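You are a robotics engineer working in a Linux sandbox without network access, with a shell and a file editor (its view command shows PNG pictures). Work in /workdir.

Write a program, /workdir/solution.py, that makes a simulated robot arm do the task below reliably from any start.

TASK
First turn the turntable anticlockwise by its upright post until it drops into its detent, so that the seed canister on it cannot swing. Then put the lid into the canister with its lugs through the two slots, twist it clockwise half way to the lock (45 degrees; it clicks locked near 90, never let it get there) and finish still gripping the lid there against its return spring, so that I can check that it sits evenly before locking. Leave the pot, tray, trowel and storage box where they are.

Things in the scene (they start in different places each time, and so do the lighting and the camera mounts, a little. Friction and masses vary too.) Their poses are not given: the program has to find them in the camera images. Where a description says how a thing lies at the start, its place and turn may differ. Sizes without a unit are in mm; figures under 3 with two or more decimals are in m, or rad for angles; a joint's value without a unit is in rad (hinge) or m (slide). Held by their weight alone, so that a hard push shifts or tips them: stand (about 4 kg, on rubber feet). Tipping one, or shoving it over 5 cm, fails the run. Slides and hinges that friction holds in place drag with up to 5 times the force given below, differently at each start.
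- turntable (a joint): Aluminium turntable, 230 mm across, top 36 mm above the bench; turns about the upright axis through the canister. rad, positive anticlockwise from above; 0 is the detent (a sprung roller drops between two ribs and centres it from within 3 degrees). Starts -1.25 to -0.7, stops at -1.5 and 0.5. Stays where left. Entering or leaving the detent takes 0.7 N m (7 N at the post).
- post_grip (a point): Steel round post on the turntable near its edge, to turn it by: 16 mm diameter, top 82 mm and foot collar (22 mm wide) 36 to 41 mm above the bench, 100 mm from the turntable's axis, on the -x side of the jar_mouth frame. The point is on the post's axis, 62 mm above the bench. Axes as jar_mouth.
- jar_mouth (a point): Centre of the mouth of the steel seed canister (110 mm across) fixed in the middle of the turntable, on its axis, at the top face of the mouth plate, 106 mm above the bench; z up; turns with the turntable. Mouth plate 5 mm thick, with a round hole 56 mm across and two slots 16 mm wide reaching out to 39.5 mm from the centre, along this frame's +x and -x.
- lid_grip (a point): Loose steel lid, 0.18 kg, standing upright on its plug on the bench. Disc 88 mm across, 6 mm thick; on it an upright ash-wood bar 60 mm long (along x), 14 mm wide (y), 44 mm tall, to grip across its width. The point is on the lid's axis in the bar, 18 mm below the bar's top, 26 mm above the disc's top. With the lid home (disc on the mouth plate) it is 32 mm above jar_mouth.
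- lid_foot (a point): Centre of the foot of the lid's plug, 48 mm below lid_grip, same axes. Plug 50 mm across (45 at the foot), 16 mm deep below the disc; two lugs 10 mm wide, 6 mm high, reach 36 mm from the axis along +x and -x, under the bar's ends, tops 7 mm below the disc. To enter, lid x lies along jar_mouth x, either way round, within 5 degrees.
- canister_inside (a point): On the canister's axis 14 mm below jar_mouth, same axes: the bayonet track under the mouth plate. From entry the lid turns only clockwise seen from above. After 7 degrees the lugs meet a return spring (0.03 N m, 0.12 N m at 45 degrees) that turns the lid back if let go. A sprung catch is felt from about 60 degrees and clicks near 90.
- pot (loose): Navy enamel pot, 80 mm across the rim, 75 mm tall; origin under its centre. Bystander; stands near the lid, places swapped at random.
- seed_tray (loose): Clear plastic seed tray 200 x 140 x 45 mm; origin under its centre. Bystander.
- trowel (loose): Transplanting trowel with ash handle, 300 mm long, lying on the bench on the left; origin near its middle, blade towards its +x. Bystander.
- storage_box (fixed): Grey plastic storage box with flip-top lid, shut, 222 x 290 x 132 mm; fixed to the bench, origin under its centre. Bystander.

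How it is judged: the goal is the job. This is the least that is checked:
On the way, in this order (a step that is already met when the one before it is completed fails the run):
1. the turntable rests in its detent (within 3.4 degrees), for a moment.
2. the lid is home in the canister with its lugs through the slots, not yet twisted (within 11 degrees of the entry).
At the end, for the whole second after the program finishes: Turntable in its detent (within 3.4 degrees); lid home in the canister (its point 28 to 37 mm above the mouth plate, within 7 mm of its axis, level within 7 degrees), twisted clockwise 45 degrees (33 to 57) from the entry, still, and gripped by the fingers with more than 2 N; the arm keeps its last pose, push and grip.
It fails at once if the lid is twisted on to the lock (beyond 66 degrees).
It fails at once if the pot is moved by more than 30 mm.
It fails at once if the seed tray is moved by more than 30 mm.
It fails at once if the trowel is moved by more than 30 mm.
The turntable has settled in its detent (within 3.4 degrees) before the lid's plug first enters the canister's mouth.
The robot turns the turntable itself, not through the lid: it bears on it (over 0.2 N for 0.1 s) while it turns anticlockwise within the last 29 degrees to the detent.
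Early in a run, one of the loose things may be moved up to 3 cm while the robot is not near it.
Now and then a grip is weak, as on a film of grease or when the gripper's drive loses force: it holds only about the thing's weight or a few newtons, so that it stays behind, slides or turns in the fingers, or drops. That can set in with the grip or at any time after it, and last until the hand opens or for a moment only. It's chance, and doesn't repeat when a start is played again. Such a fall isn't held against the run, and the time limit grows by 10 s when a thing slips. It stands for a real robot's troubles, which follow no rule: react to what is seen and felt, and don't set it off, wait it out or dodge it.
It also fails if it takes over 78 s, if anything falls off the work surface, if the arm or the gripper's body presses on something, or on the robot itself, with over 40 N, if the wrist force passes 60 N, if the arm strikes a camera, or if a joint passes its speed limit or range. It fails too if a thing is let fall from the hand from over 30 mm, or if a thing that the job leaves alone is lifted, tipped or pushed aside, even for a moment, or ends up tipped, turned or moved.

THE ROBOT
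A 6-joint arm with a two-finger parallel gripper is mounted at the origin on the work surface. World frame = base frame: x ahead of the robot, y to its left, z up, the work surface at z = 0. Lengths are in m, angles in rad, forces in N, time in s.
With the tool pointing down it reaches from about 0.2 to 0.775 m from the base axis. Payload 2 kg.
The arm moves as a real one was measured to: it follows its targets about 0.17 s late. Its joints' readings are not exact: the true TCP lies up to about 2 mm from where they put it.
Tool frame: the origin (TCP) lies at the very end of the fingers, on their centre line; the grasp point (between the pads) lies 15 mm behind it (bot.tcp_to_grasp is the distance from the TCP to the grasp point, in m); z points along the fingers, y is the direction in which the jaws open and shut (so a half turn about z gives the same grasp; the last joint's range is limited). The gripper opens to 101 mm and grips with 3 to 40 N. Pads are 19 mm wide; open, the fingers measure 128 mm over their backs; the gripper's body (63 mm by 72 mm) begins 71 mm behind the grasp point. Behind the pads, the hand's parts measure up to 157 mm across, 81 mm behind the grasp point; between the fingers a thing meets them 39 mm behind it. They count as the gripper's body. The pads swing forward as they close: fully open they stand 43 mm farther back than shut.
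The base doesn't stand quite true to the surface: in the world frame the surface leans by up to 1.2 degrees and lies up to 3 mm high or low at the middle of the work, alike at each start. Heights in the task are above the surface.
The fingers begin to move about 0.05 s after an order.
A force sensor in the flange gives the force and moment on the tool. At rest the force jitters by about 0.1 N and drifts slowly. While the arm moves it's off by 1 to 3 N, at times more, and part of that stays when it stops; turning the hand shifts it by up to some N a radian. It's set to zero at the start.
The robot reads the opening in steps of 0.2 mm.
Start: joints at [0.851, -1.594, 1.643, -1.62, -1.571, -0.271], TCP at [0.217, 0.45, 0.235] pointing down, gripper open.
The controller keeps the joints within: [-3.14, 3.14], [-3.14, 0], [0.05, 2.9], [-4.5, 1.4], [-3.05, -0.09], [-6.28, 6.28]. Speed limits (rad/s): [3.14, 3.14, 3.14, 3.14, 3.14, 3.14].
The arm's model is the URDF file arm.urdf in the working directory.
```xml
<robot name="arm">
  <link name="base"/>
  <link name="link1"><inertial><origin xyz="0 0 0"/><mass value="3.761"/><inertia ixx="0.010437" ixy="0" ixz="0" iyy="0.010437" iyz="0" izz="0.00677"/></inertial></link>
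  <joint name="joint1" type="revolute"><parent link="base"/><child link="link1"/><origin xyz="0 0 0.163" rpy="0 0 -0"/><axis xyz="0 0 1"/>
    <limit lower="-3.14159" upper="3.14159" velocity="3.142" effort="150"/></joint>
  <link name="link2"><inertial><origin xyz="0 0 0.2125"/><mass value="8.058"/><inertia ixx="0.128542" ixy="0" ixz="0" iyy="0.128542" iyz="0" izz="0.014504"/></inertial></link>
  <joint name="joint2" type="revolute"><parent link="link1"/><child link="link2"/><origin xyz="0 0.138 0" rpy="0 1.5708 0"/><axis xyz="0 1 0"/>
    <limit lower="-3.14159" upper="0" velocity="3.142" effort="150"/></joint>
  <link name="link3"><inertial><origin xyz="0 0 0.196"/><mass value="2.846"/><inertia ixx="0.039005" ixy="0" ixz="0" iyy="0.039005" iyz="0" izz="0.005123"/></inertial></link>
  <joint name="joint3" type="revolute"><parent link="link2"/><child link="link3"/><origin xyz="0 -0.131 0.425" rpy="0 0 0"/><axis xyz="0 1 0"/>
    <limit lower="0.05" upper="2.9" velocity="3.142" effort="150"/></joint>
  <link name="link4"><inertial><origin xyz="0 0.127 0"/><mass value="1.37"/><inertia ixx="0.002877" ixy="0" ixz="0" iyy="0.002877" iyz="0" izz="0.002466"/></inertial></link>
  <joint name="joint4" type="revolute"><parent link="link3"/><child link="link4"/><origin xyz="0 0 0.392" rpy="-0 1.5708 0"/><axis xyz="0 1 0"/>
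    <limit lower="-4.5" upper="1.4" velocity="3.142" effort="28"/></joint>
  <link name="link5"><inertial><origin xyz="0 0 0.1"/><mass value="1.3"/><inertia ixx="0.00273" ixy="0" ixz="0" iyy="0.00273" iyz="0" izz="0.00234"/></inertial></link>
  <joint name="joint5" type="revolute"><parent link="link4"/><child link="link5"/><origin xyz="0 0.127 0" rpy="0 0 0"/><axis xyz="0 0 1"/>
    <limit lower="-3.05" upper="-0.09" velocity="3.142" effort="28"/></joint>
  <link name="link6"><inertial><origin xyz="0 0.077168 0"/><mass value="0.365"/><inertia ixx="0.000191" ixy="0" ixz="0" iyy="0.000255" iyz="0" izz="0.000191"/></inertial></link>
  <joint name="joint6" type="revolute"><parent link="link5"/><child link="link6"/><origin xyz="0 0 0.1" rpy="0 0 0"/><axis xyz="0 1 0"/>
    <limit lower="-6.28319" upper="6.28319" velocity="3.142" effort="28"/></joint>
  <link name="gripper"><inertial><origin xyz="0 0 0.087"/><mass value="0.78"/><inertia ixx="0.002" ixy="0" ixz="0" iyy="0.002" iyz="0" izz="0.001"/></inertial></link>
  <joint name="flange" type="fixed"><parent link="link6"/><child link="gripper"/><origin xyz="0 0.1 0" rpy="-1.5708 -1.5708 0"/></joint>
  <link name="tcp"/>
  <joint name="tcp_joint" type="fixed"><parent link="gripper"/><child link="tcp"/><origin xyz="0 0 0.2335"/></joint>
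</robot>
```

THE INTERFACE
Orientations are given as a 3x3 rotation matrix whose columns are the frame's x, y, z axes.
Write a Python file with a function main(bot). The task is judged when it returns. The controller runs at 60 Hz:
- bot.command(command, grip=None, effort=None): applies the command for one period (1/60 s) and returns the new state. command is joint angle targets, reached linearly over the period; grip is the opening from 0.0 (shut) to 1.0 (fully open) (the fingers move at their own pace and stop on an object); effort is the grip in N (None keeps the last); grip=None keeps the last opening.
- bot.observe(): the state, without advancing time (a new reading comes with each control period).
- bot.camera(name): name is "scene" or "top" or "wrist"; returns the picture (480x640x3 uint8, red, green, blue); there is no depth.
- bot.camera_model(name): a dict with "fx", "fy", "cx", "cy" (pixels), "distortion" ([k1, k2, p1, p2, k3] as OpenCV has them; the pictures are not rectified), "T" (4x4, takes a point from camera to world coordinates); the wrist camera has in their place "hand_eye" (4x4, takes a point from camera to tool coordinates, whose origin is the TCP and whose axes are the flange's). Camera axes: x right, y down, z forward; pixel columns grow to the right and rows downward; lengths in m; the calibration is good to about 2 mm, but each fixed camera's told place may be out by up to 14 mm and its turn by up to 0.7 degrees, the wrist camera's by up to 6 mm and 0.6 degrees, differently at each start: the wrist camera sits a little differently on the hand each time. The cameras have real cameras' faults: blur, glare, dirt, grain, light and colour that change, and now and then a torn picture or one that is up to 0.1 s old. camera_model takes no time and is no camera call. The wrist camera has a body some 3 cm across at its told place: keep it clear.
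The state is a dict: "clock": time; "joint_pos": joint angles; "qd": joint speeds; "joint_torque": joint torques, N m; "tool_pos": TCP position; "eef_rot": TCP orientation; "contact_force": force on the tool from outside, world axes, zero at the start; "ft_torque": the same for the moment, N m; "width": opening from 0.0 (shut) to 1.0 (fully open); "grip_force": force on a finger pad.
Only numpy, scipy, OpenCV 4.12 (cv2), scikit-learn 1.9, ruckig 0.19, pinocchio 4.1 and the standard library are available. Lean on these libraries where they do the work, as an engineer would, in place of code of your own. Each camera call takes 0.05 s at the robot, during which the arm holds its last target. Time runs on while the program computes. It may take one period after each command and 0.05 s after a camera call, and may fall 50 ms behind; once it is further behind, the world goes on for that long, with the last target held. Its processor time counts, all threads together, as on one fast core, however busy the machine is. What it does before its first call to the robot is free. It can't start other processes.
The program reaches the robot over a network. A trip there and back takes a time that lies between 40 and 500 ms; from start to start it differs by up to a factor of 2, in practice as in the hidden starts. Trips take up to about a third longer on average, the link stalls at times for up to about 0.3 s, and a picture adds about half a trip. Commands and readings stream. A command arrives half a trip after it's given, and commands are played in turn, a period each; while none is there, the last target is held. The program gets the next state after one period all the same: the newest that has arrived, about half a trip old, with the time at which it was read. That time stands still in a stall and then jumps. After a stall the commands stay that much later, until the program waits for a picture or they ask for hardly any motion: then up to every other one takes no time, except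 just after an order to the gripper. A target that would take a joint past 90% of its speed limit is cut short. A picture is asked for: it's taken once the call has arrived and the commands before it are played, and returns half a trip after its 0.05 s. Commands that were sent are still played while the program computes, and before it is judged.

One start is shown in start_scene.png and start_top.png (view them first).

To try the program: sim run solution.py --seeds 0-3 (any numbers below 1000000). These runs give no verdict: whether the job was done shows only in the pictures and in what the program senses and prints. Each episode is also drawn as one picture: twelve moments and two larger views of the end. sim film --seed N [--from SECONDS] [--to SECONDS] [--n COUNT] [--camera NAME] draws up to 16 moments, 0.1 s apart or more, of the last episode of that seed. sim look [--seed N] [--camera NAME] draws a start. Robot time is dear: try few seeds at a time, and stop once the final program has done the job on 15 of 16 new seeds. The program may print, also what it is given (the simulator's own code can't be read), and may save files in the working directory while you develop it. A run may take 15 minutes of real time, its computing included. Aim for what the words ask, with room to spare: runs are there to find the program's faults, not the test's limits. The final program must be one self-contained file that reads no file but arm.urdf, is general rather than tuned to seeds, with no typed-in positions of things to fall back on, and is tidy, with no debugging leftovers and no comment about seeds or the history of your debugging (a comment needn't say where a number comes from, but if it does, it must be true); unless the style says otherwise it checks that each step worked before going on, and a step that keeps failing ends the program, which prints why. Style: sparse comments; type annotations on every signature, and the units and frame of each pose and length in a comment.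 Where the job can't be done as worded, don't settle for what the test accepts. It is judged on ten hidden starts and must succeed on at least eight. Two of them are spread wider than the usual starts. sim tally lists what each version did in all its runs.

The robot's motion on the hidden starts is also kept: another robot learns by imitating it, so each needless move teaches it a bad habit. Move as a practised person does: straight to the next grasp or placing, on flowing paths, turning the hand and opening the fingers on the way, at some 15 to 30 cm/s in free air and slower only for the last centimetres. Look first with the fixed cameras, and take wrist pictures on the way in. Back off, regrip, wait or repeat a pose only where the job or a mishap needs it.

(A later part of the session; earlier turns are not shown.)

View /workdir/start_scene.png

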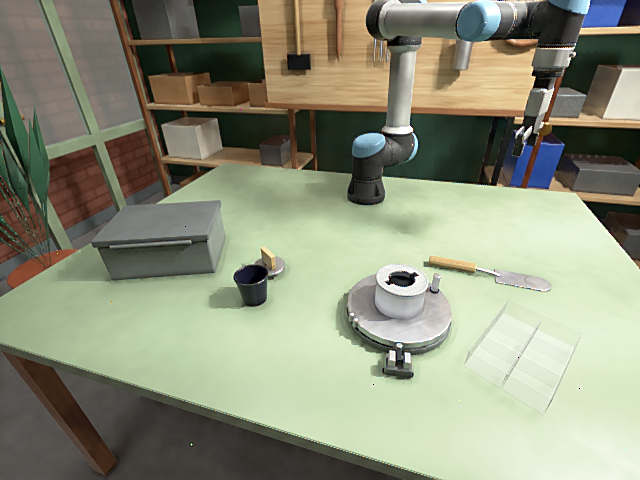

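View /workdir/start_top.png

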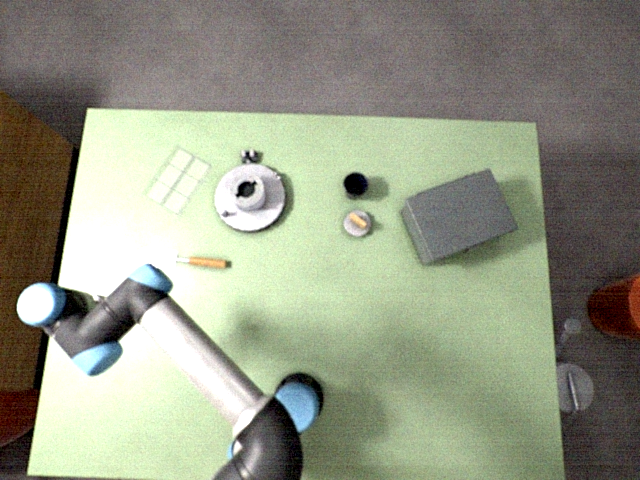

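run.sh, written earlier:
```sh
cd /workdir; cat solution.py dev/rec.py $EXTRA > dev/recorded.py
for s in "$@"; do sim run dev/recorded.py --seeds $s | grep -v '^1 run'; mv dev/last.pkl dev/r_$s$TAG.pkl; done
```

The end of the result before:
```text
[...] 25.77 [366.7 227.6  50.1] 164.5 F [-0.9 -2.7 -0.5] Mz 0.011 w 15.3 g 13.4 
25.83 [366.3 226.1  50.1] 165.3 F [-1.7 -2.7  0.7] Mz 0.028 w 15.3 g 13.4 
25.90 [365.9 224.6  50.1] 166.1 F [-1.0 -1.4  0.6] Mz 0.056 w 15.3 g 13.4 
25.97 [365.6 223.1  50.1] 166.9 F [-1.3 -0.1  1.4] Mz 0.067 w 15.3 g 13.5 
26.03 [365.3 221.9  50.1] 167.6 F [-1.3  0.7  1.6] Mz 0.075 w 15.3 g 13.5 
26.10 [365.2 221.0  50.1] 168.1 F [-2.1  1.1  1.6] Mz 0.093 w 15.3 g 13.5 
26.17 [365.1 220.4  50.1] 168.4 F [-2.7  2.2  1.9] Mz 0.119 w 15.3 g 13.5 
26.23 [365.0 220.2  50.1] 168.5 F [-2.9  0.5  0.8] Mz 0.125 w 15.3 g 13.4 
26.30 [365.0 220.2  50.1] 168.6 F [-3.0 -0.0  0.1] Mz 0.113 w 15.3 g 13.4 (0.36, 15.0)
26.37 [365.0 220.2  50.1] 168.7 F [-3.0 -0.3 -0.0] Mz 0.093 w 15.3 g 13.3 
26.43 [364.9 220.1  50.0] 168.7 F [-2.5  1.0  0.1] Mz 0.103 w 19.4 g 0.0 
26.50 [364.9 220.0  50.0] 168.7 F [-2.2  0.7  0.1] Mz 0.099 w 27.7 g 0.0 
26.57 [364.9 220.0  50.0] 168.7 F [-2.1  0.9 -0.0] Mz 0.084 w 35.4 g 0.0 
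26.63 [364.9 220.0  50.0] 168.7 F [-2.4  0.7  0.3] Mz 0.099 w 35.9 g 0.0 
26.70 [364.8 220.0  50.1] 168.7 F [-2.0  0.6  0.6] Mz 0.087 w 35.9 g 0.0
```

```bash
cd /workdir; cat > dev/held.py <<'E'
from off import *
C=[('0',4,17.1),('0',5,17.1),('1',3,15.3),('1',5,15.3),('2',3,14.75),('2',5,14.75),('3',3,14.55),('3',4,14.55),('4',3,14.7),('4',4,14.7),('5',3,15.6),('5',4,15.6),('6',3,15.0),('6',4,15.0),('7',4,14.3),('7',5,14.3),('8',3,15.25),('8',4,15.25),('9',3,14.6),('9',4,14.6),('10',4,14.35),('10',5,14.35),('11',3,14.2),('11',4,14.2),('12',8,14),('12',9,14)]
fe=S.fit_edges
for rs in(.008,.003,.0015,.0005):
    S.fit_edges=lambda v,g,e,sp: fe(v,g,e,(.008,)*3+(rs,rs,.008) if sp==(.008,)*6 else sp)
    V=[];sh=[]
    for k,i,z in C:
        b,c=load(k);v=view(b,c,i);V.append((v,c.tool(v)@POINT_DOWN,z));sh.append(np.degrees(pin.log3((np.linalg.inv(c.model['hand_eye'])@c.hand_eye)[:3,:3])))
    print('rs',rs,np.round(np.mean(sh,0)*100),np.round(np.std(sh,0)*100))
    ENDS=np.hstack([lines([(0.03,-0.005,-0.026),(0.03,0.005,-0.026)],10),lines([(-0.0295,0.002,0.0175),(-0.0295,-0.005,0.0175)],10)])
    for mode in('old','ends'):
        o=[]
        for v,G,z in V:
            g=G@pose((0,0,.015));sf=lattice((0,),(0,),np.arange(-.03,.02,.0005))
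            if mode=='old': T,m=fe(v,best_shift(v,g,HELD_LID_EDGES,sf),HELD_LID_EDGES,(.0004,.001,.005,.003,.01,.003))
            else:
                E=np.hstack([arc(DISC_RADIUS,(0,0,-DISC_DEPTH),40,-2,2),BAR_TOP,ENDS,ENDS])
                T,m=fe(v,best_shift(v,g,E,sf),E,(.0005,.001,.001,.003,.01,.003))
            h=np.linalg.inv(G)@T;o.append((h[2,3]*1e3-z,m,h[0,3]*1e3,h[1,3]*1e3))
        o=np.array(o);print(mode,o[:,0],'%.2f %.2f m %.2f %.2f y %.2f %.2f'%(o[:,0].mean(),o[:,0].std(),o[:,1].mean(),o[:,1].min(),o[:,3].mean(),o[:,3].std()))
E
python3 dev/held.py
```

```text
rs 0.008 [-33.0 -35.0  -0.0] [24.0 39.0 24.0]
old [-1.0 -1.6 -1.3 -0.7 -1.4 -1.2  0.0 -0.3  0.2  0.5 -0.5 -0.6 -0.8 -1.7  0.5  4.1  0.0 -0.4 -0.8 -1.0  0.3  0.5  0.6 -0.6 -0.4  0.1] -0.28 1.10 m 0.75 0.59 y 0.05 0.37
ends [-2.2 -1.9 -0.6 -0.5 -2.0 -2.6 -0.1 -0.5 -0.4 -0.2 -0.9 -0.3 -0.6 -1.9  0.4  0.6 -0.3 -0.6 -1.2 -1.5 -4.8  0.4  0.1 -0.5 -0.2 -0.7] -0.89 1.14 m 0.74 0.52 y -0.03 0.36
rs 0.003 [-5.0 -5.0 -7.0] [ 8.0 14.0 27.0]
old [-1.1 -1.7 -1.2 -0.7 -1.8 -2.2 -0.9 -0.5 -0.2  0.3 -0.8 -1.1 -0.8 -1.7  0.4  1.3 -0.1 -0.5 -1.2 -1.3  0.0  0.1  0.2 -0.9  0.1  0.5] -0.62 0.82 m 0.76 0.57 y -0.15 0.24
ends [ -2.2  -2.0  -0.6  -0.6  -2.3  -2.7  -0.4  -0.7  -0.9  -0.4  -1.3  -1.9  -0.7  -1.9   0.4   0.4  -0.4  -0.8  -1.4 -10.7  -5.2   0.1  -0.1  -0.8   0.1  -0.4] -1.44 2.19 m 0.74 0.55 y -0.22 0.24
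rs 0.0015 [-1.0 -0.0 -8.0] [ 2.0  6.0 28.0]
old [-1.3 -1.8 -1.2 -0.7 -1.8 -2.2 -0.9 -0.6 -0.2  0.3 -0.8 -1.1 -0.8 -1.8  0.5  4.7 -0.2 -0.6 -1.3 -1.4 -0.1 -0.1  0.0 -1.0  0.0  0.4] -0.53 1.28 m 0.76 0.58 y -0.13 0.28
ends [ -2.3  -2.0  -1.6  -0.5  -2.4  -2.7  -0.5  -0.8  -0.9  -0.4  -1.3  -1.2  -0.7  -2.1   0.3   0.4  -0.4  -0.8  -1.5 -10.7  -5.2  -0.1  -0.2  -0.9   0.0  -0.6] -1.50 2.18 m 0.74 0.53 y -0.23 0.26
rs 0.0005 [-0.0  0.0 -8.0] [ 0.0  1.0 29.0]
old [-1.3 -1.8 -1.0 -0.7 -1.8 -2.2 -1.0 -0.6 -0.2  0.3 -0.8 -1.0 -0.8 -1.8  0.5  4.6 -0.3 -0.6 -1.3 -1.4 -0.1 -0.1 -0.0 -1.0  0.1  0.4] -0.54 1.26 m 0.76 0.56 y -0.13 0.28
ends [ -2.3  -2.0  -1.5  -0.5  -2.4  -2.8  -0.5  -0.8  -0.9  -0.5  -1.3  -1.4  -0.7  -2.1   0.3   0.4  -0.5  -0.9  -1.5 -10.7  -0.4  -0.1  -0.3  -0.9   0.0  -0.6] -1.33 2.05 m 0.75 0.58 y -0.20 0.26
```

```bash
cd /workdir; PYTHONPATH=dev python3 - <<'E'
from ed import Ed
e=Ed()
e.rep("(0.008,) * 6","(0.008, 0.008, 0.008, 0.004, 0.004, 0.008)")
e.rep("(play, 0.001, 0.005, 0.003, pitch, 0.003)","(play, 0.001, 2 * play, 0.003, pitch, 0.003)")
e.rep("fit((0,), 0.0004, 0.01)","fit((0,), 0.0005, 0.01)")
e.rep('''        return bool(abs(seat[2, 3] - HOME_HEIGHT) < 0.004 and''','''        # A lid whose lugs or plug have caught on the plate stands 13 mm or more too high.
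        return bool(abs(seat[2, 3] - HOME_HEIGHT) < 0.0065 and''')
e.rep('''        self.arm.release()
        self.arm.move((self.at_lid(), SLOW))''','''        self.arm.release()
        self.lid[2, 3] = self.jar[2, 3] + HOME_HEIGHT
        self.arm.move((self.at_lid(), SLOW))''')
e.cut("def felt_detent","\n\nclass Job",'''def felt_detent(states: Sequence[dict[str, Any]]) -> bool:
    """Whether readings that end with the post let go show the push over a rib, then none at all."""
    tools = [Arm.tool(state) for state in states]
    push = np.array([np.dot(state["contact_force"], tool[:3, 1]) for state, tool in zip(states, tools)])
    last = [abs(nearest(heading(tool) - heading(tools[-1]), 0)) < 0.22
            and state["grip_force"] > 0.5 * POST_EFFORT for state, tool in zip(states, tools)]
    if sum(last) < 20:
        return False
    push = uniform_filter1d(push[last][:-3] - push[-3:].mean(), 4)  # N along the post's travel
    return bool(push.max() > 4 and push[np.argmax(push):].min() < 1.8)
''')
e.rep('''True if it was felt to drop in."""
''','''True if it was felt to drop in."""
        def bearing_down(yaw: float) -> Array:
            return raised(self.at_post(yaw), -0.0005 - 0.0007 * abs(yaw - start))  # or the stand may skid

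''')
e.rep("arm.swing(self.at_post, (stop - np.clip(stop - start, -0.15, 0.15)","arm.swing(bearing_down, (stop - np.clip(stop - start, -0.2, 0.2)")
e.rep("1.5, 0.8, 0.25, 0.7","1.5, 0.9, 0.3, 0.7")
e.rep("- self.table_angle() - 0.01  # the roller pulls it the rest of the way","- self.table_angle()")
e.save()
e=Ed('dev/det.py');e.rep("if i>a)","if i>a and L[i][1]>0)");e.save()
E
cat > dev/weak.py <<'E'
import pickle,sys,numpy as np
for k in sys.argv[1:]:
    L=pickle.load(open(f'dev/r_{k}.pkl','rb'))['log'];g=1;e=0;n=0;T=[]
    for q,G,E,s in L:
        if G is not None and (G!=g or E!=e): g=G;e=E;n=0
        n+=1
        if g==0 and n>55 and s['grip_force']<.6*e:T.append((round(s['clock'],2),round(s['grip_force'],1),round(s['width']*101,1)))
    if T:print(k,len(T),T[::max(1,len(T)//8)])
E
python3 dev/weak.py 0 1 2 3 4 5 6 7 8 9 10 11 12; bash dev/run.sh 12 13 14 15 16 17 | grep -v drawn; python3 dev/det.py 12 13 14 15 16 17
```

View /workdir/dev/v.png

```text
10 4 [(6.1, 0.0, 21.8), (6.12, 0.0, 19.7), (6.12, 0.0, 18.5), (6.14, 0.7, 16.4)]
seed 12: ran (8.75 s, 0.21 s of it while the program computed)
  peaks (forces smoothed over 0.04 s; joint_speed as a share of its limit): {'wrist_N': 19.93, 'joint_speed': 0.31}
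    [0.5]    hand [-2.1 -0.9 -4.9] yaw 0.1 tilt [ 0.4 -0.1] m 0.79
    [2.5]    jar [464.6 205.2 106.8] yaw -73.7 tilt [ 0.6 -0.1] m 0.87
    [2.5]    detent -12.6 rough -19.5 c 0.67
    [2.5] The turntable stands at -61.1 degrees.
    [4.1]    post [465.4 206.6 106.8] yaw -73.7 tilt [ 0.6 -0.1] m 0.63
    [7.4] Traceback (most recent call last):
      File "/workdir/dev/recorded.py", line 903, in main
        try: _main(r)
             ~~~~~^^^
      File "/workdir/dev/recorded.py", line 876, in main
        Job(bot).run()
        ~~~~~~~~~~~~^^
      File "/workdir/dev/recorded.py", line 859, in run
        self.turn_table()
        ~~~~~~~~~~~~~~~^^
      File "/workdir/dev/recorded.py", line 699, in turn_table
        if self.in_detent() or (self.grip_post() and self.swing_post()):
                                                     ~~~~~~~~~~~~~~~^^
      File "/workdir/dev/recorded.py", line 689, in swing_post
        return firm and felt_detent(arm.states[first:], stop)
                        ~~~~~~~~~~~^^^^^^^^^^^^^^^^^^^^^^^^^^
    TypeError: felt_detent() takes 1 positional argument but 2 were given
seed 13: ran (10.26 s, 0.19 s of it while the program computed)
  peaks (forces smoothed over 0.04 s; joint_speed as a share of its limit): {'wrist_N': 26.87, 'joint_speed': 0.33}
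    [0.4]    hand [ 2.2  0.9 -3.5] yaw 0.2 tilt [ 0.3 -0.1] m 0.86
    [3.2]    jar [595.6  27.3 105.5] yaw -78.6 tilt [ 0.1 -0.3] m 0.89
    [3.2]    detent -9.1 rough -16.5 c 0.65
    [3.2] The turntable stands at -69.5 degrees.
    [4.9]    post [609.6   8.1 105.4] yaw -78.6 tilt [ 0.1 -0.3] m 0.70
    [8.9] Traceback (most recent call last):
      File "/workdir/dev/recorded.py", line 903, in main
        try: _main(r)
             ~~~~~^^^
      File "/workdir/dev/recorded.py", line 876, in main
        Job(bot).run()
        ~~~~~~~~~~~~^^
      File "/workdir/dev/recorded.py", line 859, in run
        self.turn_table()
        ~~~~~~~~~~~~~~~^^
      File "/workdir/dev/recorded.py", line 699, in turn_table
        if self.in_detent() or (self.grip_post() and self.swing_post()):
                                                     ~~~~~~~~~~~~~~~^^
      File "/workdir/dev/recorded.py", line 689, in swing_post
        return firm and felt_detent(arm.states[first:], stop)
                        ~~~~~~~~~~~^^^^^^^^^^^^^^^^^^^^^^^^^^
    TypeError: felt_detent() takes 1 positional argument but 2 were given
seed 14: ran (8.66 s, 0.19 s of it while the program computed)
  peaks (forces smoothed over 0.04 s; joint_speed as a share of its limit): {'wrist_N': 18.92, 'joint_speed': 0.39}
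    [0.4]    hand [-0.7  3.1 -1. ] yaw -0.1 tilt [ 0.7 -0.2] m 0.94
    [2.5]    jar [501.7 165.6 106.9] yaw -37.3 tilt [0.5 0.3] m 0.87
    [2.6]    detent 14.6 rough 10.5 c 0.62
    [2.6] The turntable stands at -51.9 degrees.
    [4.2]    post [502.3 167.3 106.9] yaw -37.3 tilt [0.5 0.3] m 0.67
    [7.3] Traceback (most recent call last):
      File "/workdir/dev/recorded.py", line 903, in main
        try: _main(r)
             ~~~~~^^^
      File "/workdir/dev/recorded.py", line 876, in main
        Job(bot).run()
        ~~~~~~~~~~~~^^
      File "/workdir/dev/recorded.py", line 859, in run
        self.turn_table()
        ~~~~~~~~~~~~~~~^^
      File "/workdir/dev/recorded.py", line 699, in turn_table
        if self.in_detent() or (self.grip_post() and self.swing_post()):
                                                     ~~~~~~~~~~~~~~~^^
      File "/workdir/dev/recorded.py", line 689, in swing_post
        return firm and felt_detent(arm.states[first:], stop)
                        ~~~~~~~~~~~^^^^^^^^^^^^^^^^^^^^^^^^^^
    TypeError: felt_detent() takes 1 positional argument but 2 were given
seed 15: ran (9.34 s, 0.24 s of it while the program computed)
  peaks (forces smoothed over 0.04 s; joint_speed as a share of its limit): {'wrist_N': 20.38, 'joint_speed': 0.33}
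    [0.5]    hand [-7.4 -0.4 -4.3] yaw -0.0 tilt [0.5 0.1] m 0.92
    [3.0]    jar [515.9  58.3 106.1] yaw -72.3 tilt [0.7 0.1] m 0.90
    [3.0]    detent -18.1 rough -25.5 c 0.68
    [3.0] The turntable stands at -54.2 degrees.
    [4.6]    post [517.3  59.9 106.1] yaw -72.3 tilt [0.7 0.1] m 0.64
    [7.9] Traceback (most recent call last):
      File "/workdir/dev/recorded.py", line 903, in main
        try: _main(r)
             ~~~~~^^^
      File "/workdir/dev/recorded.py", line 876, in main
        Job(bot).run()
        ~~~~~~~~~~~~^^
      File "/workdir/dev/recorded.py", line 859, in run
        self.turn_table()
        ~~~~~~~~~~~~~~~^^
      File "/workdir/dev/recorded.py", line 699, in turn_table
        if self.in_detent() or (self.grip_post() and self.swing_post()):
                                                     ~~~~~~~~~~~~~~~^^
      File "/workdir/dev/recorded.py", line 689, in swing_post
        return firm and felt_detent(arm.states[first:], stop)
                        ~~~~~~~~~~~^^^^^^^^^^^^^^^^^^^^^^^^^^
    TypeError: felt_detent() takes 1 positional argument but 2 were given
seed 16: ran (9.22 s, 0.2 s of it while the program computed)
  peaks (forces smoothed over 0.04 s; joint_speed as a share of its limit): {'wrist_N': 15.76, 'joint_speed': 0.37}
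    [0.5]    hand [-1.2  3.5 -3.2] yaw 0.3 tilt [0.1 0. ] m 0.93
    [3.1]    jar [666.7 207.  107.1] yaw -57.8 tilt [-0.1  0. ] m 0.92
    [3.1]    detent -5.4 rough -14.5 c 0.53
    [3.1] The turntable stands at -52.4 degrees.
    [4.7]    post [666.3 208.8 107.1] yaw -57.8 tilt [-0.1  0. ] m 0.67
    [7.9] Traceback (most recent call last):
      File "/workdir/dev/recorded.py", line 903, in main
        try: _main(r)
             ~~~~~^^^
      File "/workdir/dev/recorded.py", line 876, in main
        Job(bot).run()
        ~~~~~~~~~~~~^^
      File "/workdir/dev/recorded.py", line 859, in run
        self.turn_table()
        ~~~~~~~~~~~~~~~^^
      File "/workdir/dev/recorded.py", line 699, in turn_table
        if self.in_detent() or (self.grip_post() and self.swing_post()):
                                                     ~~~~~~~~~~~~~~~^^
      File "/workdir/dev/recorded.py", line 689, in swing_post
        return firm and felt_detent(arm.states[first:], stop)
                        ~~~~~~~~~~~^^^^^^^^^^^^^^^^^^^^^^^^^^
    TypeError: felt_detent() takes 1 positional argument but 2 were given
seed 17: ran (9.68 s, 0.19 s of it while the program computed)
  peaks (forces smoothed over 0.04 s; joint_speed as a share of its limit): {'wrist_N': 17.55, 'joint_speed': 0.33}
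    [0.4]    hand [-0.8 -3.  -5.7] yaw 0.5 tilt [0.1 0.1] m 0.95
    [2.7]    jar [520.2 110.  105.1] yaw -70.0 tilt [-0.3 -0. ] m 0.76
    [2.8]    detent -5.2 rough -10.5 c 0.79
    [2.8] The turntable stands at -64.8 degrees.
    [4.3]    post [534.2 126.9 105.2] yaw -70.0 tilt [-0.3 -0. ] m 0.73
    [8.3] Traceback (most recent call last):
      File "/workdir/dev/recorded.py", line 903, in main
        try: _main(r)
             ~~~~~^^^
      File "/workdir/dev/recorded.py", line 876, in main
        Job(bot).run()
        ~~~~~~~~~~~~^^
      File "/workdir/dev/recorded.py", line 859, in run
        self.turn_table()
        ~~~~~~~~~~~~~~~^^
      File "/workdir/dev/recorded.py", line 699, in turn_table
        if self.in_detent() or (self.grip_post() and self.swing_post()):
                                                     ~~~~~~~~~~~~~~~^^
      File "/workdir/dev/recorded.py", line 689, in swing_post
        return firm and felt_detent(arm.states[first:], stop)
                        ~~~~~~~~~~~^^^^^^^^^^^^^^^^^^^^^^^^^^
    TypeError: felt_detent() takes 1 positional argument but 2 were given
```

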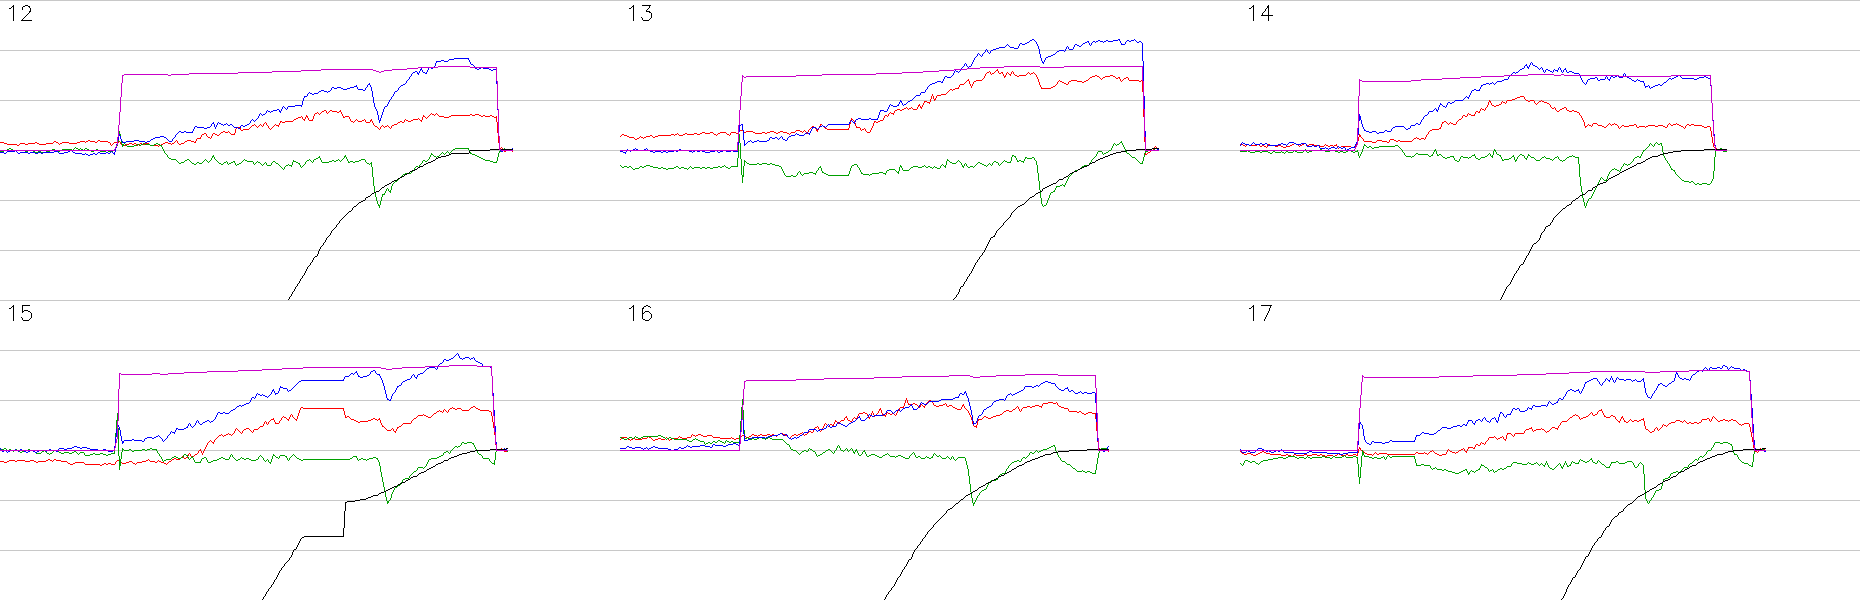

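```bash
cd /workdir; PYTHONPATH=dev python3 - <<'E'
from ed import Ed
e=Ed()
e.rep("felt_detent(arm.states[first:], stop)","felt_detent(arm.states[first:])")
e.rep("-0.0005 - 0.0007 *","-0.0004 - 0.0003 *")
e.rep("- push[-3:].mean(), 4)","- push[-1], 4)")
e.rep("push.max() > 4 and push[np.argmax(push):]","push.max() > 5 and push[np.argmax(push > 5):]")
e.rep("np.linspace(-0.008, 0.008, 17)","np.linspace(-0.01, 0.01, 21)");e.rep("steps[2::3]","steps[4:-2:3]")
e.save()
import pickle,sys;sys.path.insert(0,'.')
from solution import *
for k in range(3,18):
    L=pickle.load(open(f'dev/r_{k}.pkl','rb'))['log'];g=[i for i,l in enumerate(L) if l[1] is not None];a=next(i for i in g if L[i][1]==0);b=next(i for i in g if i>a and L[i][1]>0)
    while L[b][3]['width']*.101<.024:b+=1
    print(k,felt_detent([l[3] for l in L[a:b+1]]),end=' ')
E
python3 -m pyflakes solution.py; bash dev/run.sh 12 | grep -v drawn; sed -n '400,900p' solution.py
```

```text
seed 12: ran (21.61 s, 0.37 s of it while the program computed)
  peaks (forces smoothed over 0.04 s; joint_speed as a share of its limit): {'wrist_N': 15.63, 'joint_speed': 0.31}
    [0.5]    hand [-2.1 -0.9 -4.9] yaw 0.1 tilt [ 0.4 -0.1] m 0.79
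    [2.5]    jar [464.5 205.4 106.9] yaw -73.8 tilt [ 0.7 -0.1] m 0.89
    [2.5]    detent -12.6 rough -19.5 c 0.68
    [2.5] The turntable stands at -61.1 degrees.
    [4.1]    post [465.3 206.5 106.8] yaw -73.8 tilt [ 0.7 -0.1] m 0.69
    [10.8]    lid [ 702.4 -196.4   47.1] yaw -65.3 tilt [0.4 0.2] m 0.80
    [15.2]    held [-0.4  0.9 12.5] yaw 0.0 tilt [0.2 0. ] m 0.68
    [15.2]    held [-0.5  1.  12.2] yaw 0.0 tilt [0.2 0.1] m 0.69
    [15.3]    jar [466.1 205.9 106.6] yaw -13.4 tilt [-0.4  0.8] m 0.85
    [18.0] The lid is pressed down with 15.6 N, -1.4 mm from home.
    [20.1]    held [-0.3  0.1 13.9] yaw -0.0 tilt [ 1. -0.] m 0.90
    [20.1]    held [-0.4  0.  13.7] yaw -0.0 tilt [ 1.1 -0. ] m 0.90
    [20.2]    jar [464.2 205.1 106.3] yaw -13.8 tilt [-0.2  0.1] m 0.73
    [20.3] Done: holding the lid twisted 44.6 degrees, +0.3 mm from home, with 26 N; turntable at -1.1 degrees.
    axes, scores = agreed_peaks(WORK_AREA, [jar_score(view, WORK_AREA) for view in (top, scene)])
    # From above, the detent's block is a dark spot just outside the turntable's rim.
    rim = np.array([arc(r, axes[0] + 0.025 * UP, 360)[0] for r in np.linspace(0.135, 0.165, 8)])
    light = np.log(top.colours(rim)[..., 1] + 10).mean(0)
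    block, beside = (uniform_filter1d(light, degrees, mode="wrap") for degrees in (17, 7))
    darkness = np.minimum(np.roll(beside, 15), np.roll(beside, -15)) - block
    detent = np.radians(np.argmax(darkness) + 0.5)
    return upright(blend(axes, scores) + MOUTH_HEIGHT * UP, detent), float(scores.mean())


def rough_lid(top: View, scene: View) -> tuple[Array, float]:
    """Rough lid_grip pose of the lid standing on the bench, and its score."""
    colours = [np.median(view.colours(WORK_AREA[::4, ::4]), axis=(0, 1)) for view in (top, scene)]
    feet, scores = agreed_peaks(WORK_AREA, [lid_score(view, WORK_AREA, colour)
                                            for view, colour in zip((top, scene), colours)])
    yaw = heading(bar_pose(top, feet[0] + FOOT_DEPTH * UP, colours[0]))
    return upright(blend(feet, scores) + FOOT_DEPTH * UP, yaw), float(scores.mean())


# ---------------------------------------------------------------- motion

def smooth_path(corners: Array, durations: Sequence[float]) -> Array:
    """One row per period along the corners, with the start, the stop and each corner rounded."""
    window = np.hanning(27)
    times = np.r_[0, np.cumsum(durations)]
    margin = len(window) // 2 * PERIOD
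    ticks = np.arange(PERIOD - margin, times[-1] + margin, PERIOD)
    path = np.column_stack([np.interp(ticks, times, column) for column in corners.T])
    return convolve1d(path, window / window.sum(), axis=0, mode="nearest")


class Arm:
    """Streams hand poses to the robot and keeps its latest readings."""

    def __init__(self, bot: Any) -> None:
        self.model = pin.buildModelFromUrdf("arm.urdf")
        self.data = self.model.createData()
        self.tcp = self.model.getFrameId("tcp")
        self.bot = bot
        self.states = [bot.observe()]
        self.joints = np.array(self.states[0]["joint_pos"])
        tool = self.tool(self.states[0])
        self.target = np.r_[tool[:3, 3], heading(tool)]  # hand pose
        self.stride = np.zeros(4)  # its change over the last period
        self.effort = POST_EFFORT

    @staticmethod
    def tool(state: dict[str, Any]) -> Array:
        reading = pin.SE3(np.array(state["eef_rot"]), np.array(state["tool_pos"])).homogeneous
        return np.linalg.inv(BENCH) @ reading @ TOOL_TRIM

    def recent(self, key: str, count: int = 4) -> Any:
        return np.mean([state[key] for state in self.states[-count:]], axis=0)

    def opening(self) -> float:
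        """Gap between the pads, m."""
        return float(self.recent("width", 2) * FULL_OPENING)

    def step(self, target: Array) -> None:
        goal = BENCH @ upright(target[:3], target[3]) @ POINT_DOWN @ TOOL_TRIM.T
        for _ in range(2):
            jacobian = pin.computeFrameJacobian(self.model, self.data, self.joints, self.tcp,
                                                pin.LOCAL_WORLD_ALIGNED)
            now = pin.updateFramePlacement(self.model, self.data, self.tcp)
            error = np.r_[goal[:3, 3] - now.translation, pin.log3(goal[:3, :3] @ now.rotation.T)]
            error[3:5] = np.clip(error[3:5], -0.001, 0.001)  # eases the hand into the bench's lean
            self.joints = self.joints + np.linalg.solve(
                jacobian.T @ jacobian + 1e-5 * np.eye(6), jacobian.T @ error)
        self.target, self.stride = np.array(target), target - self.target
        self.states.append(self.bot.command(self.joints))

    def grip(self, opening: float, effort: float) -> None:
        """Order an opening (m) and a grip force (N) without waiting for the fingers."""
        self.effort = effort
        self.states.append(self.bot.command(self.joints, opening / FULL_OPENING, effort))

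    def follow(self, path: Sequence[Array], until: Callable[[], bool] | None = None) -> bool:
        """Stream hand poses; True if the condition cut them short."""
        for target in path:
            self.step(target)
            if until is not None and until():
                return True
        return False

    def hold(self, seconds: float, until: Callable[[], bool] | None = None) -> bool:
        return self.follow([self.target] * round(seconds / PERIOD), until)

    def plan(self, *legs: tuple[Array, float]) -> Array:
        """A flowing path through legs, each a hand pose and the speed (m/s) towards it."""
        corners = np.array([self.target] + [corner for corner, _ in legs])
        return smooth_path(corners, [
            max(np.linalg.norm(change[:3]) / speed, abs(change[3]) / HAND_TURN, PERIOD)
            for change, (_, speed) in zip(np.diff(corners, axis=0), legs)])

    def move(self, *legs: tuple[Array, float], until: Callable[[], bool] | None = None) -> bool:
        return self.follow(self.plan(*legs), until)

    def swing(self, hand: Callable[[float], Array], *legs: tuple[float, float]) -> None:
        """Follow a hand pose that depends on the heading; each leg is a heading and a rate (rad/s)."""
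        yaws = np.array([self.target[3]] + [yaw for yaw, _ in legs])
        durations = np.abs(np.diff(yaws)) / [rate for _, rate in legs] + PERIOD
        path = np.array([hand(yaw) for yaw in smooth_path(yaws[:, None], durations)[:, 0]])
        fading = np.clip(1 - np.arange(len(path)) / 15, 0, 1)[:, None]
        self.follow(path + fading * (self.target - path[0]))

    def brake(self) -> None:
        self.follow(self.target + np.cumsum(np.linspace(1, 0, 12))[:, None] * self.stride)

    def height(self) -> float:
        """The TCP's height as read, m."""
        return float(self.tool(self.states[-1])[2, 3])

    def still(self) -> bool:
        return bool(np.abs(self.recent("qd")).max() < 0.006)

    def gripping(self, width: float) -> bool:
        """Whether the pads press as ordered on something about `width` (m) across."""
        return abs(self.opening() - width) < 0.002 and self.recent("grip_force") > 0.55 * self.effort

    def release(self) -> None:
        self.grip(APPROACH_OPENING, self.effort)
        if not self.hold(2.5, lambda: self.opening() > 0.024):
            raise StepFailed("the fingers do not open")

    def close_on(self, width: float, effort: float) -> bool:
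        """Grip something `width` (m) across, afresh if the grip is weak; ends open on a miss."""
        for _ in range(TRIES):
            self.grip(0, effort)
            self.hold(2.0, lambda: self.opening() < width + 0.002)
            if self.hold(0.6, lambda: self.gripping(width)):
                return True
            missed = abs(self.opening() - width) > 0.004
            self.release()
            if missed:
                break
            print("The grip is weak: gripping afresh.")
        return False


class Cameras:
    """Takes the pictures and keeps the wrist camera's calibration."""

    def __init__(self, bot: Any, arm: Arm) -> None:
        self.bot, self.arm = bot, arm
        self.model = bot.camera_model("wrist")
        self.hand_eye = np.array(self.model["hand_eye"])  # camera pose in the tool frame
        self.bench_colour = np.ones(3)

    def fixed(self) -> list[View]:
        models = {name: self.bot.camera_model(name) for name in ("top", "scene")}
        return [View(self.bot.camera(name), model, np.linalg.inv(BENCH) @ model["T"])
                for name, model in models.items()]

    def calibrate(self) -> None:
        """Find how the wrist camera sits from the outline of the open hand."""
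        to_camera = np.linalg.inv(self.hand_eye)
        edges = np.array([place(to_camera, HAND_EDGES[0]), HAND_EDGES[1] @ to_camera[:3, :3].T])
        steps = np.linspace(-0.01, 0.01, 21)
        for _ in range(TRIES):
            view = View(self.bot.camera("wrist"), self.model, np.eye(4))
            guess = best_shift(view, np.eye(4), edges, lattice(steps, steps, steps[4:-2:3]))
            shift, match = fit_edges(view, guess, edges, (0.008, 0.008, 0.008, 0.004, 0.004, 0.008))
            if match > GOOD_MATCH:
                self.hand_eye = self.hand_eye @ np.linalg.inv(shift)
                self.bench_colour = np.median(view.image[:280:4, ::4], axis=(0, 1))
                return
        raise StepFailed("the wrist camera cannot make out the fingers")

    def tool(self, view: View) -> Array:
        """The tool pose from which a wrist view was taken."""
        return view.camera @ np.linalg.inv(self.hand_eye)

    def wrist(self, settle: float = 0.4) -> View:
        self.arm.hold(settle)  # s; the arm lags, and the picture may be stale
        picture = self.bot.camera("wrist")
        self.arm.states.append(self.bot.observe())
        return View(picture, self.model, Arm.tool(self.arm.states[-1]) @ self.hand_eye)

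    def without_hand(self, view: View) -> View:
        half = max(self.arm.opening(), 0) / 2
        back = 0.043 * (2 * half / FULL_OPENING) ** 3.3  # m that the pads have swung back
        # Corners of one finger and of its links, m in the tool frame.
        finger = lattice((-0.011, 0.011), (half - 0.002, half + 0.015), (-0.03 - back, 0.002 - back))
        links = np.array([(x, y, z) for x in (-0.008, 0.012) for y, z in (
            (half, -0.03 - back), (half + 0.031, -0.04 - back),
            (0.04, -0.13), (-0.005, -0.13), (0, -0.08))])
        for part in (finger, links, finger * (1, -1, 1), links * (1, -1, 1)):
            view.hide(place(self.tool(view), part))
        return view

    def lid_and_jar(self, jar: Array) -> tuple[Array, float, Array, float]:
        """Poses of lid_grip in the fingers and of jar_mouth from one picture, each with its match."""
        view = self.wrist()
        if self.arm.opening() < EMPTY_OPENING:
            raise Mishap("the lid slipped from the fingers")
        centred = self.tool(view) @ pose((0, 0, -self.bot.tcp_to_grasp)) @ POINT_DOWN
        lid, lid_match = fit_held_lid(view, centred)
        disc = arc(DISC_RADIUS + 0.004, (0, 0, -DISC_DEPTH - 0.002), 24)[0]
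        view.hide(place(lid, np.vstack([disc, BAR_TOP[0]])))
        return lid, lid_match, *fit_jar(self.without_hand(view), jar[:3, 3], heading(jar))


# ---------------------------------------------------------------- the job

def felt_detent(states: Sequence[dict[str, Any]]) -> bool:
    """Whether readings that end with the post let go show the push over a rib, then none at all."""
    tools = [Arm.tool(state) for state in states]
    push = np.array([np.dot(state["contact_force"], tool[:3, 1]) for state, tool in zip(states, tools)])
    last = [abs(nearest(heading(tool) - heading(tools[-1]), 0)) < 0.22
            and state["grip_force"] > 0.5 * POST_EFFORT for state, tool in zip(states, tools)]
    if sum(last) < 20:
        return False
    push = uniform_filter1d(push[last][:-3] - push[-1], 4)  # N along the post's travel
    return bool(push.max() > 5 and push[np.argmax(push > 5):].min() < 1.8)


class Job:
    """The steps of the job, and what is known of the scene."""

    def __init__(self, bot: Any) -> None:
        self.arm = Arm(bot)
        self.cameras = Cameras(bot, self.arm)
        self.pad_depth = float(bot.tcp_to_grasp)  # m
        self.jar, self.lid = self.survey()  # poses of jar_mouth and lid_grip
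        self.detent = heading(self.jar)  # heading of jar_mouth in the detent
        self.lid_place = self.lid[:3, 3].copy()  # lid_grip where the lid can stand

    def survey(self) -> tuple[Array, Array]:
        for _ in range(TRIES):
            views = self.cameras.fixed()
            (jar, jar_match), (lid, lid_match) = rough_jar(*views), rough_lid(*views)
            if jar_match > 0.3 and lid_match > 0.2:
                return jar, lid
        raise StepFailed("the fixed cameras do not show the turntable and the lid")

    def travel(self, goal: Array) -> None:
        """Go to a hand pose over the tops of all things."""
        start = self.arm.target
        self.arm.move((hand_at(start, max(start[2], TRAVEL_HEIGHT), start[3]), FAST), (goal, FAST))

    def table_angle(self) -> float:
        return nearest(heading(self.jar) - self.detent, 0)

    def measure_table(self) -> None:
        """Find the turntable and its detent from above."""
        yaw = nearest(self.detent + 1.75, self.arm.target[3])
        for ahead, left in ((0.04, 0.04), (0.0, 0.015), (-0.02, -0.02)):
            self.travel(hand_at(self.jar[:3, 3], SURVEY_HEIGHT, yaw, ahead, left))
            view = self.cameras.without_hand(self.cameras.wrist(0.3))
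            jar, match = fit_jar(view, self.jar[:3, 3], self.detent - 0.6)
            detent, strength = fit_detent(view, jar, self.detent)
            if match > GOOD_MATCH and strength > 0.28:
                self.jar, self.detent = jar, detent
                return
        raise StepFailed("cannot make out the turntable and its detent")

    def at_post(self, yaw: float | None = None) -> Array:
        """Hand pose at the post, facing away from the axis: where it is, or taken round to a heading."""
        if yaw is None:
            yaw = nearest(heading(self.jar) + np.pi, self.arm.target[3])
        height = self.jar[2, 3] - MOUTH_HEIGHT + POST_GRIP_HEIGHT - self.pad_depth
        return hand_at(self.jar[:3, 3], height, yaw, POST_CIRCLE)

    def grip_post(self) -> bool:
        # Wide open, the fingers clear the post and the canister even if the stand has been moved.
        self.arm.move((raised(self.at_post(), 0.025), FAST), (self.at_post(), 2 * SLOW))
        jar, match = fit_post(self.cameras.without_hand(self.cameras.wrist(0.3)), self.jar)
        if match < GOOD_MATCH:
            return False
        self.jar = jar
        if np.linalg.norm(self.at_post()[:2] - self.arm.target[:2]) < 0.006:
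            self.arm.grip(0, POST_EFFORT)  # a small correction is made while the fingers close
        self.arm.move((self.at_post(), NEAR))
        return self.arm.close_on(POST_WIDTH, POST_EFFORT)

    def swing_post(self) -> bool:
        """Take the gripped post round to the detent and let go; True if it was felt to drop in."""
        def bearing_down(yaw: float) -> Array:
            return raised(self.at_post(yaw), -0.0004 - 0.0003 * abs(yaw - start))  # or the stand may skid

        arm = self.arm
        start = arm.target[3]
        stop = start - self.table_angle()
        first = len(arm.states)
        arm.swing(bearing_down, (stop - np.clip(stop - start, -0.2, 0.2), TABLE_TURN),
                  (stop, DETENT_TURN))
        arm.hold(0.2)
        firm = arm.gripping(POST_WIDTH)
        arm.release()
        return firm and felt_detent(arm.states[first:])

    def in_detent(self) -> bool:
        return abs(self.table_angle()) < DETENT_TOLERANCE

    def turn_table(self) -> None:
        for _ in range(TRIES + 1):
            self.arm.grip(FULL_OPENING, POST_EFFORT)
            self.measure_table()
            print(f"The turntable stands at {np.degrees(self.table_angle()):+.1f} degrees.")
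            if self.in_detent() or (self.grip_post() and self.swing_post()):
                self.jar = upright(self.jar[:3, 3], self.detent)
                return
        raise StepFailed("the turntable does not drop into its detent")

    def find_lid(self) -> None:
        """Find the loose lid from above, where it was last known or else where the fixed cameras see it."""
        for attempt, height in enumerate((TRAVEL_HEIGHT, SEARCH_HEIGHT, CARRY_HEIGHT)):
            if attempt == 2:
                rough, match = rough_lid(*self.cameras.fixed())
                self.lid = rough if match > 0.15 else self.lid
            near = self.lid[:3, 3]
            if np.linalg.norm(near[:2] - self.jar[:2, 3]) < 0.16:
                height = SEARCH_HEIGHT  # it may stand on the canister
            yaw = nearest(heading(self.lid), self.arm.target[3], np.pi)
            self.travel(hand_at(near, height, yaw, -0.035))
            view = self.cameras.without_hand(self.cameras.wrist())
            for fit in (fit_standing_lid, fit_fallen_lid):
                lid, match = fit(view, near, self.cameras.bench_colour)
                if match > GOOD_MATCH:
                    self.lid = lid
                    return
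        raise StepFailed("cannot find the lid lying with its bar up")

    def at_lid(self) -> Array:
        """Hand pose with the grasp point at lid_grip."""
        yaw = nearest(heading(self.lid), self.arm.target[3], np.pi)
        return hand_at(self.lid[:3, 3], self.lid[2, 3] - self.pad_depth, yaw, GRASP_TRIM)

    def pick_lid(self) -> None:
        self.find_lid()
        goal = self.at_lid()
        self.arm.move((raised(goal, 0.078), FAST), (raised(goal, 0.015), NEAR), (goal, 2 * SLOW))
        if not self.arm.close_on(BAR_WIDTH, CARRY_EFFORT):
            raise Mishap("the fingers missed the lid's bar")

    def carry(self, *legs: tuple[Array, float], until: Callable[[], bool] = bool) -> bool:
        """Move with the lid in the fingers; True if the condition cut the move short."""
        cut = self.arm.move(*legs, until=lambda: self.arm.opening() < EMPTY_OPENING or until())
        if self.arm.opening() < EMPTY_OPENING:
            self.arm.brake()
            raise Mishap("the lid slipped from the fingers")
        return cut

    def sight_mouth(self) -> Array:
        """Bring the lid beside the mouth and measure both; gives the hand pose that seats the lid."""
        arm, axis = self.arm, self.jar[:3, 3]
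        yaw = nearest(self.detent, arm.target[3], np.pi)
        side = np.copysign(1, np.dot(arm.target[:2] - axis[:2], (-np.sin(yaw), np.cos(yaw))))
        for ahead, left in ((-0.03, 0.075), (-0.05, 0.06), (-0.07, 0.03)):
            clear = hand_at(arm.target, max(arm.target[2], CARRY_HEIGHT - 0.005), arm.target[3])
            self.carry((clear, FAST), (hand_at(axis, CARRY_HEIGHT, yaw, ahead, side * left), FAST))
            lid, lid_match, jar, jar_match = self.cameras.lid_and_jar(self.jar)
            if min(lid_match, jar_match) > GOOD_MATCH:
                self.jar = jar
                held = np.linalg.inv(Arm.tool(arm.states[-1]) @ POINT_DOWN) @ lid
                foot = place(held, -FOOT_DEPTH * UP[None])[0]  # m ahead of, left of and above the TCP
                height = jar[2, 3] + HOME_HEIGHT - FOOT_DEPTH - foot[2]
                return hand_at(jar[:3, 3], height, nearest(heading(jar), yaw, np.pi), -foot[0], -foot[1])
        raise StepFailed("cannot make out the canister's mouth")

    def lid_is_home(self) -> bool:
        """Check by sight that the lid in the fingers sits evenly on the mouth plate."""
        for _ in range(TRIES):
            self.lid, lid_match, jar, jar_match = self.cameras.lid_and_jar(self.jar)
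            if min(lid_match, jar_match) > GOOD_MATCH - 0.08:  # steel on steel shows weak edges
                break
        else:
            raise StepFailed("cannot make out how the lid sits")
        self.jar = upright(self.jar[:3, 3], heading(jar))
        seat = np.linalg.inv(self.jar) @ self.lid
        # A lid whose lugs or plug have caught on the plate stands 13 mm or more too high.
        return bool(abs(seat[2, 3] - HOME_HEIGHT) < 0.0065 and np.hypot(*seat[:2, 3]) < 0.006
                    and seat[2, 2] > np.cos(0.09))

    def regrip(self) -> None:
        """Let go of the seated lid and grip it afresh."""
        self.arm.release()
        self.lid[2, 3] = self.jar[2, 3] + HOME_HEIGHT
        self.arm.move((self.at_lid(), SLOW))
        if not self.arm.close_on(BAR_WIDTH, TWIST_EFFORT):
            raise Mishap("the fingers missed the lid's bar")

    def insert_lid(self) -> None:
        def push() -> float:
            return float(arm.recent("contact_force", 6)[2] - hanging)

        def settled() -> bool:
            return arm.still() and (push() > TOUCH_PUSH or arm.height() < arm.target[2] + 0.0003)

        arm = self.arm
        for _ in range(TRIES):
            home = self.sight_mouth()
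            if not self.in_detent():
                self.put_lid_back()
                self.turn_table()
                raise Mishap("the turntable was out of its detent")
            hanging = arm.recent("contact_force", 8)[2]
            self.carry((raised(home, 0.036), NEAR), (raised(home, 0.003), SLOW),
                       (raised(home, -0.001), CREEP), until=lambda: push() > JAM_PUSH)
            for depth in (0.0024, 0.004, None):
                arm.hold(1.8, settled)
                if push() > TOUCH_PUSH or depth is None:
                    break
                self.carry((raised(home, -depth), CREEP))
            proud = arm.height() - home[2]
            print(f"The lid is pressed down with {push():.1f} N, {1000 * proud:+.1f} mm from home.")
            if push() > TOUCH_PUSH and proud < 0.002 and arm.gripping(BAR_WIDTH):
                return
            if self.lid_is_home():
                if push() < TOUCH_PUSH or not arm.gripping(BAR_WIDTH):
                    self.regrip()
                return
        raise StepFailed("the lid does not go into the canister")

    def put_lid_back(self) -> None:
        self.lid = upright(self.lid_place, self.arm.target[3])
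        down = self.at_lid()
        self.carry((hand_at(down, CARRY_HEIGHT, down[3]), FAST), (raised(down, 0.03), NEAR), (down, SLOW))
        self.arm.hold(0.3)
        self.arm.release()

    def twist_lid(self) -> None:
        """Twist the seated lid half way to the lock and keep it there."""
        def turned(yaw: float) -> Array:
            return hand_at(self.jar[:3, 3], height, yaw, *offset[:2])

        arm = self.arm
        for _ in range(TRIES):
            entry = nearest(heading(self.jar), arm.target[3], np.pi)
            height = arm.height()  # m; aiming where the hand is eases the push
            offset = (arm.target[:3] - self.jar[:3, 3]) @ upright(UP, arm.target[3])[:3, :3]
            arm.grip(0, TWIST_EFFORT)
            arm.swing(turned, (entry - TWIST, LID_TURN))
            home = self.lid_is_home()
            twist = nearest(heading(self.jar) - heading(self.lid), TWIST, np.pi)
            arm.hold(0.1)
            if home and self.in_detent() and abs(twist - TWIST) < 0.09 and arm.gripping(BAR_WIDTH):
                print(f"Done: holding the lid twisted {np.degrees(twist):.1f} degrees, "
                      f"{1000 * (self.lid[2, 3] - self.jar[2, 3] - HOME_HEIGHT):+.1f} mm from home, "
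                      f"with {arm.recent('grip_force'):.0f} N; "
                      f"turntable at {np.degrees(self.table_angle()):+.1f} degrees.")
                return
            print("The twist did not hold: turning back.")
            arm.swing(turned, (nearest(heading(self.jar), entry, np.pi), LID_TURN))
            if self.lid_is_home() and self.in_detent():
                self.regrip()
            else:
                self.insert_lid()
        raise StepFailed("the lid does not stay twisted in the fingers")

    def last_held(self) -> Array:
        """The lid_grip pose at the last reading with the bar between the pads."""
        for state in reversed(self.arm.states):
            if state["grip_force"] > 0 and state["width"] * FULL_OPENING > EMPTY_OPENING:
                return Arm.tool(state) @ POINT_DOWN
        return self.lid

    def run(self) -> None:
        self.cameras.calibrate()
        self.turn_table()
        for _ in range(TRIES + 1):
            try:
                self.pick_lid()
                self.insert_lid()
                self.twist_lid()
                return
            except Mishap as mishap:
                print(f"Fetching the lid again: {mishap}.")
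                if self.arm.opening() < EMPTY_OPENING:
                    self.lid = self.last_held()
                    self.arm.grip(APPROACH_OPENING, CARRY_EFFORT)
        raise StepFailed("the lid could not be fitted")


def main(bot: Any) -> None:
    try:
        Job(bot).run()
    except StepFailed as failure:
        print(f"Stopped: {failure}.")
Traceback (most recent call last):
  File "<stdin>", line 10, in <module>
  File "/workdir/solution.py", line 12, in <module>
    import cv2
ModuleNotFoundError: No module named 'cv2'
```

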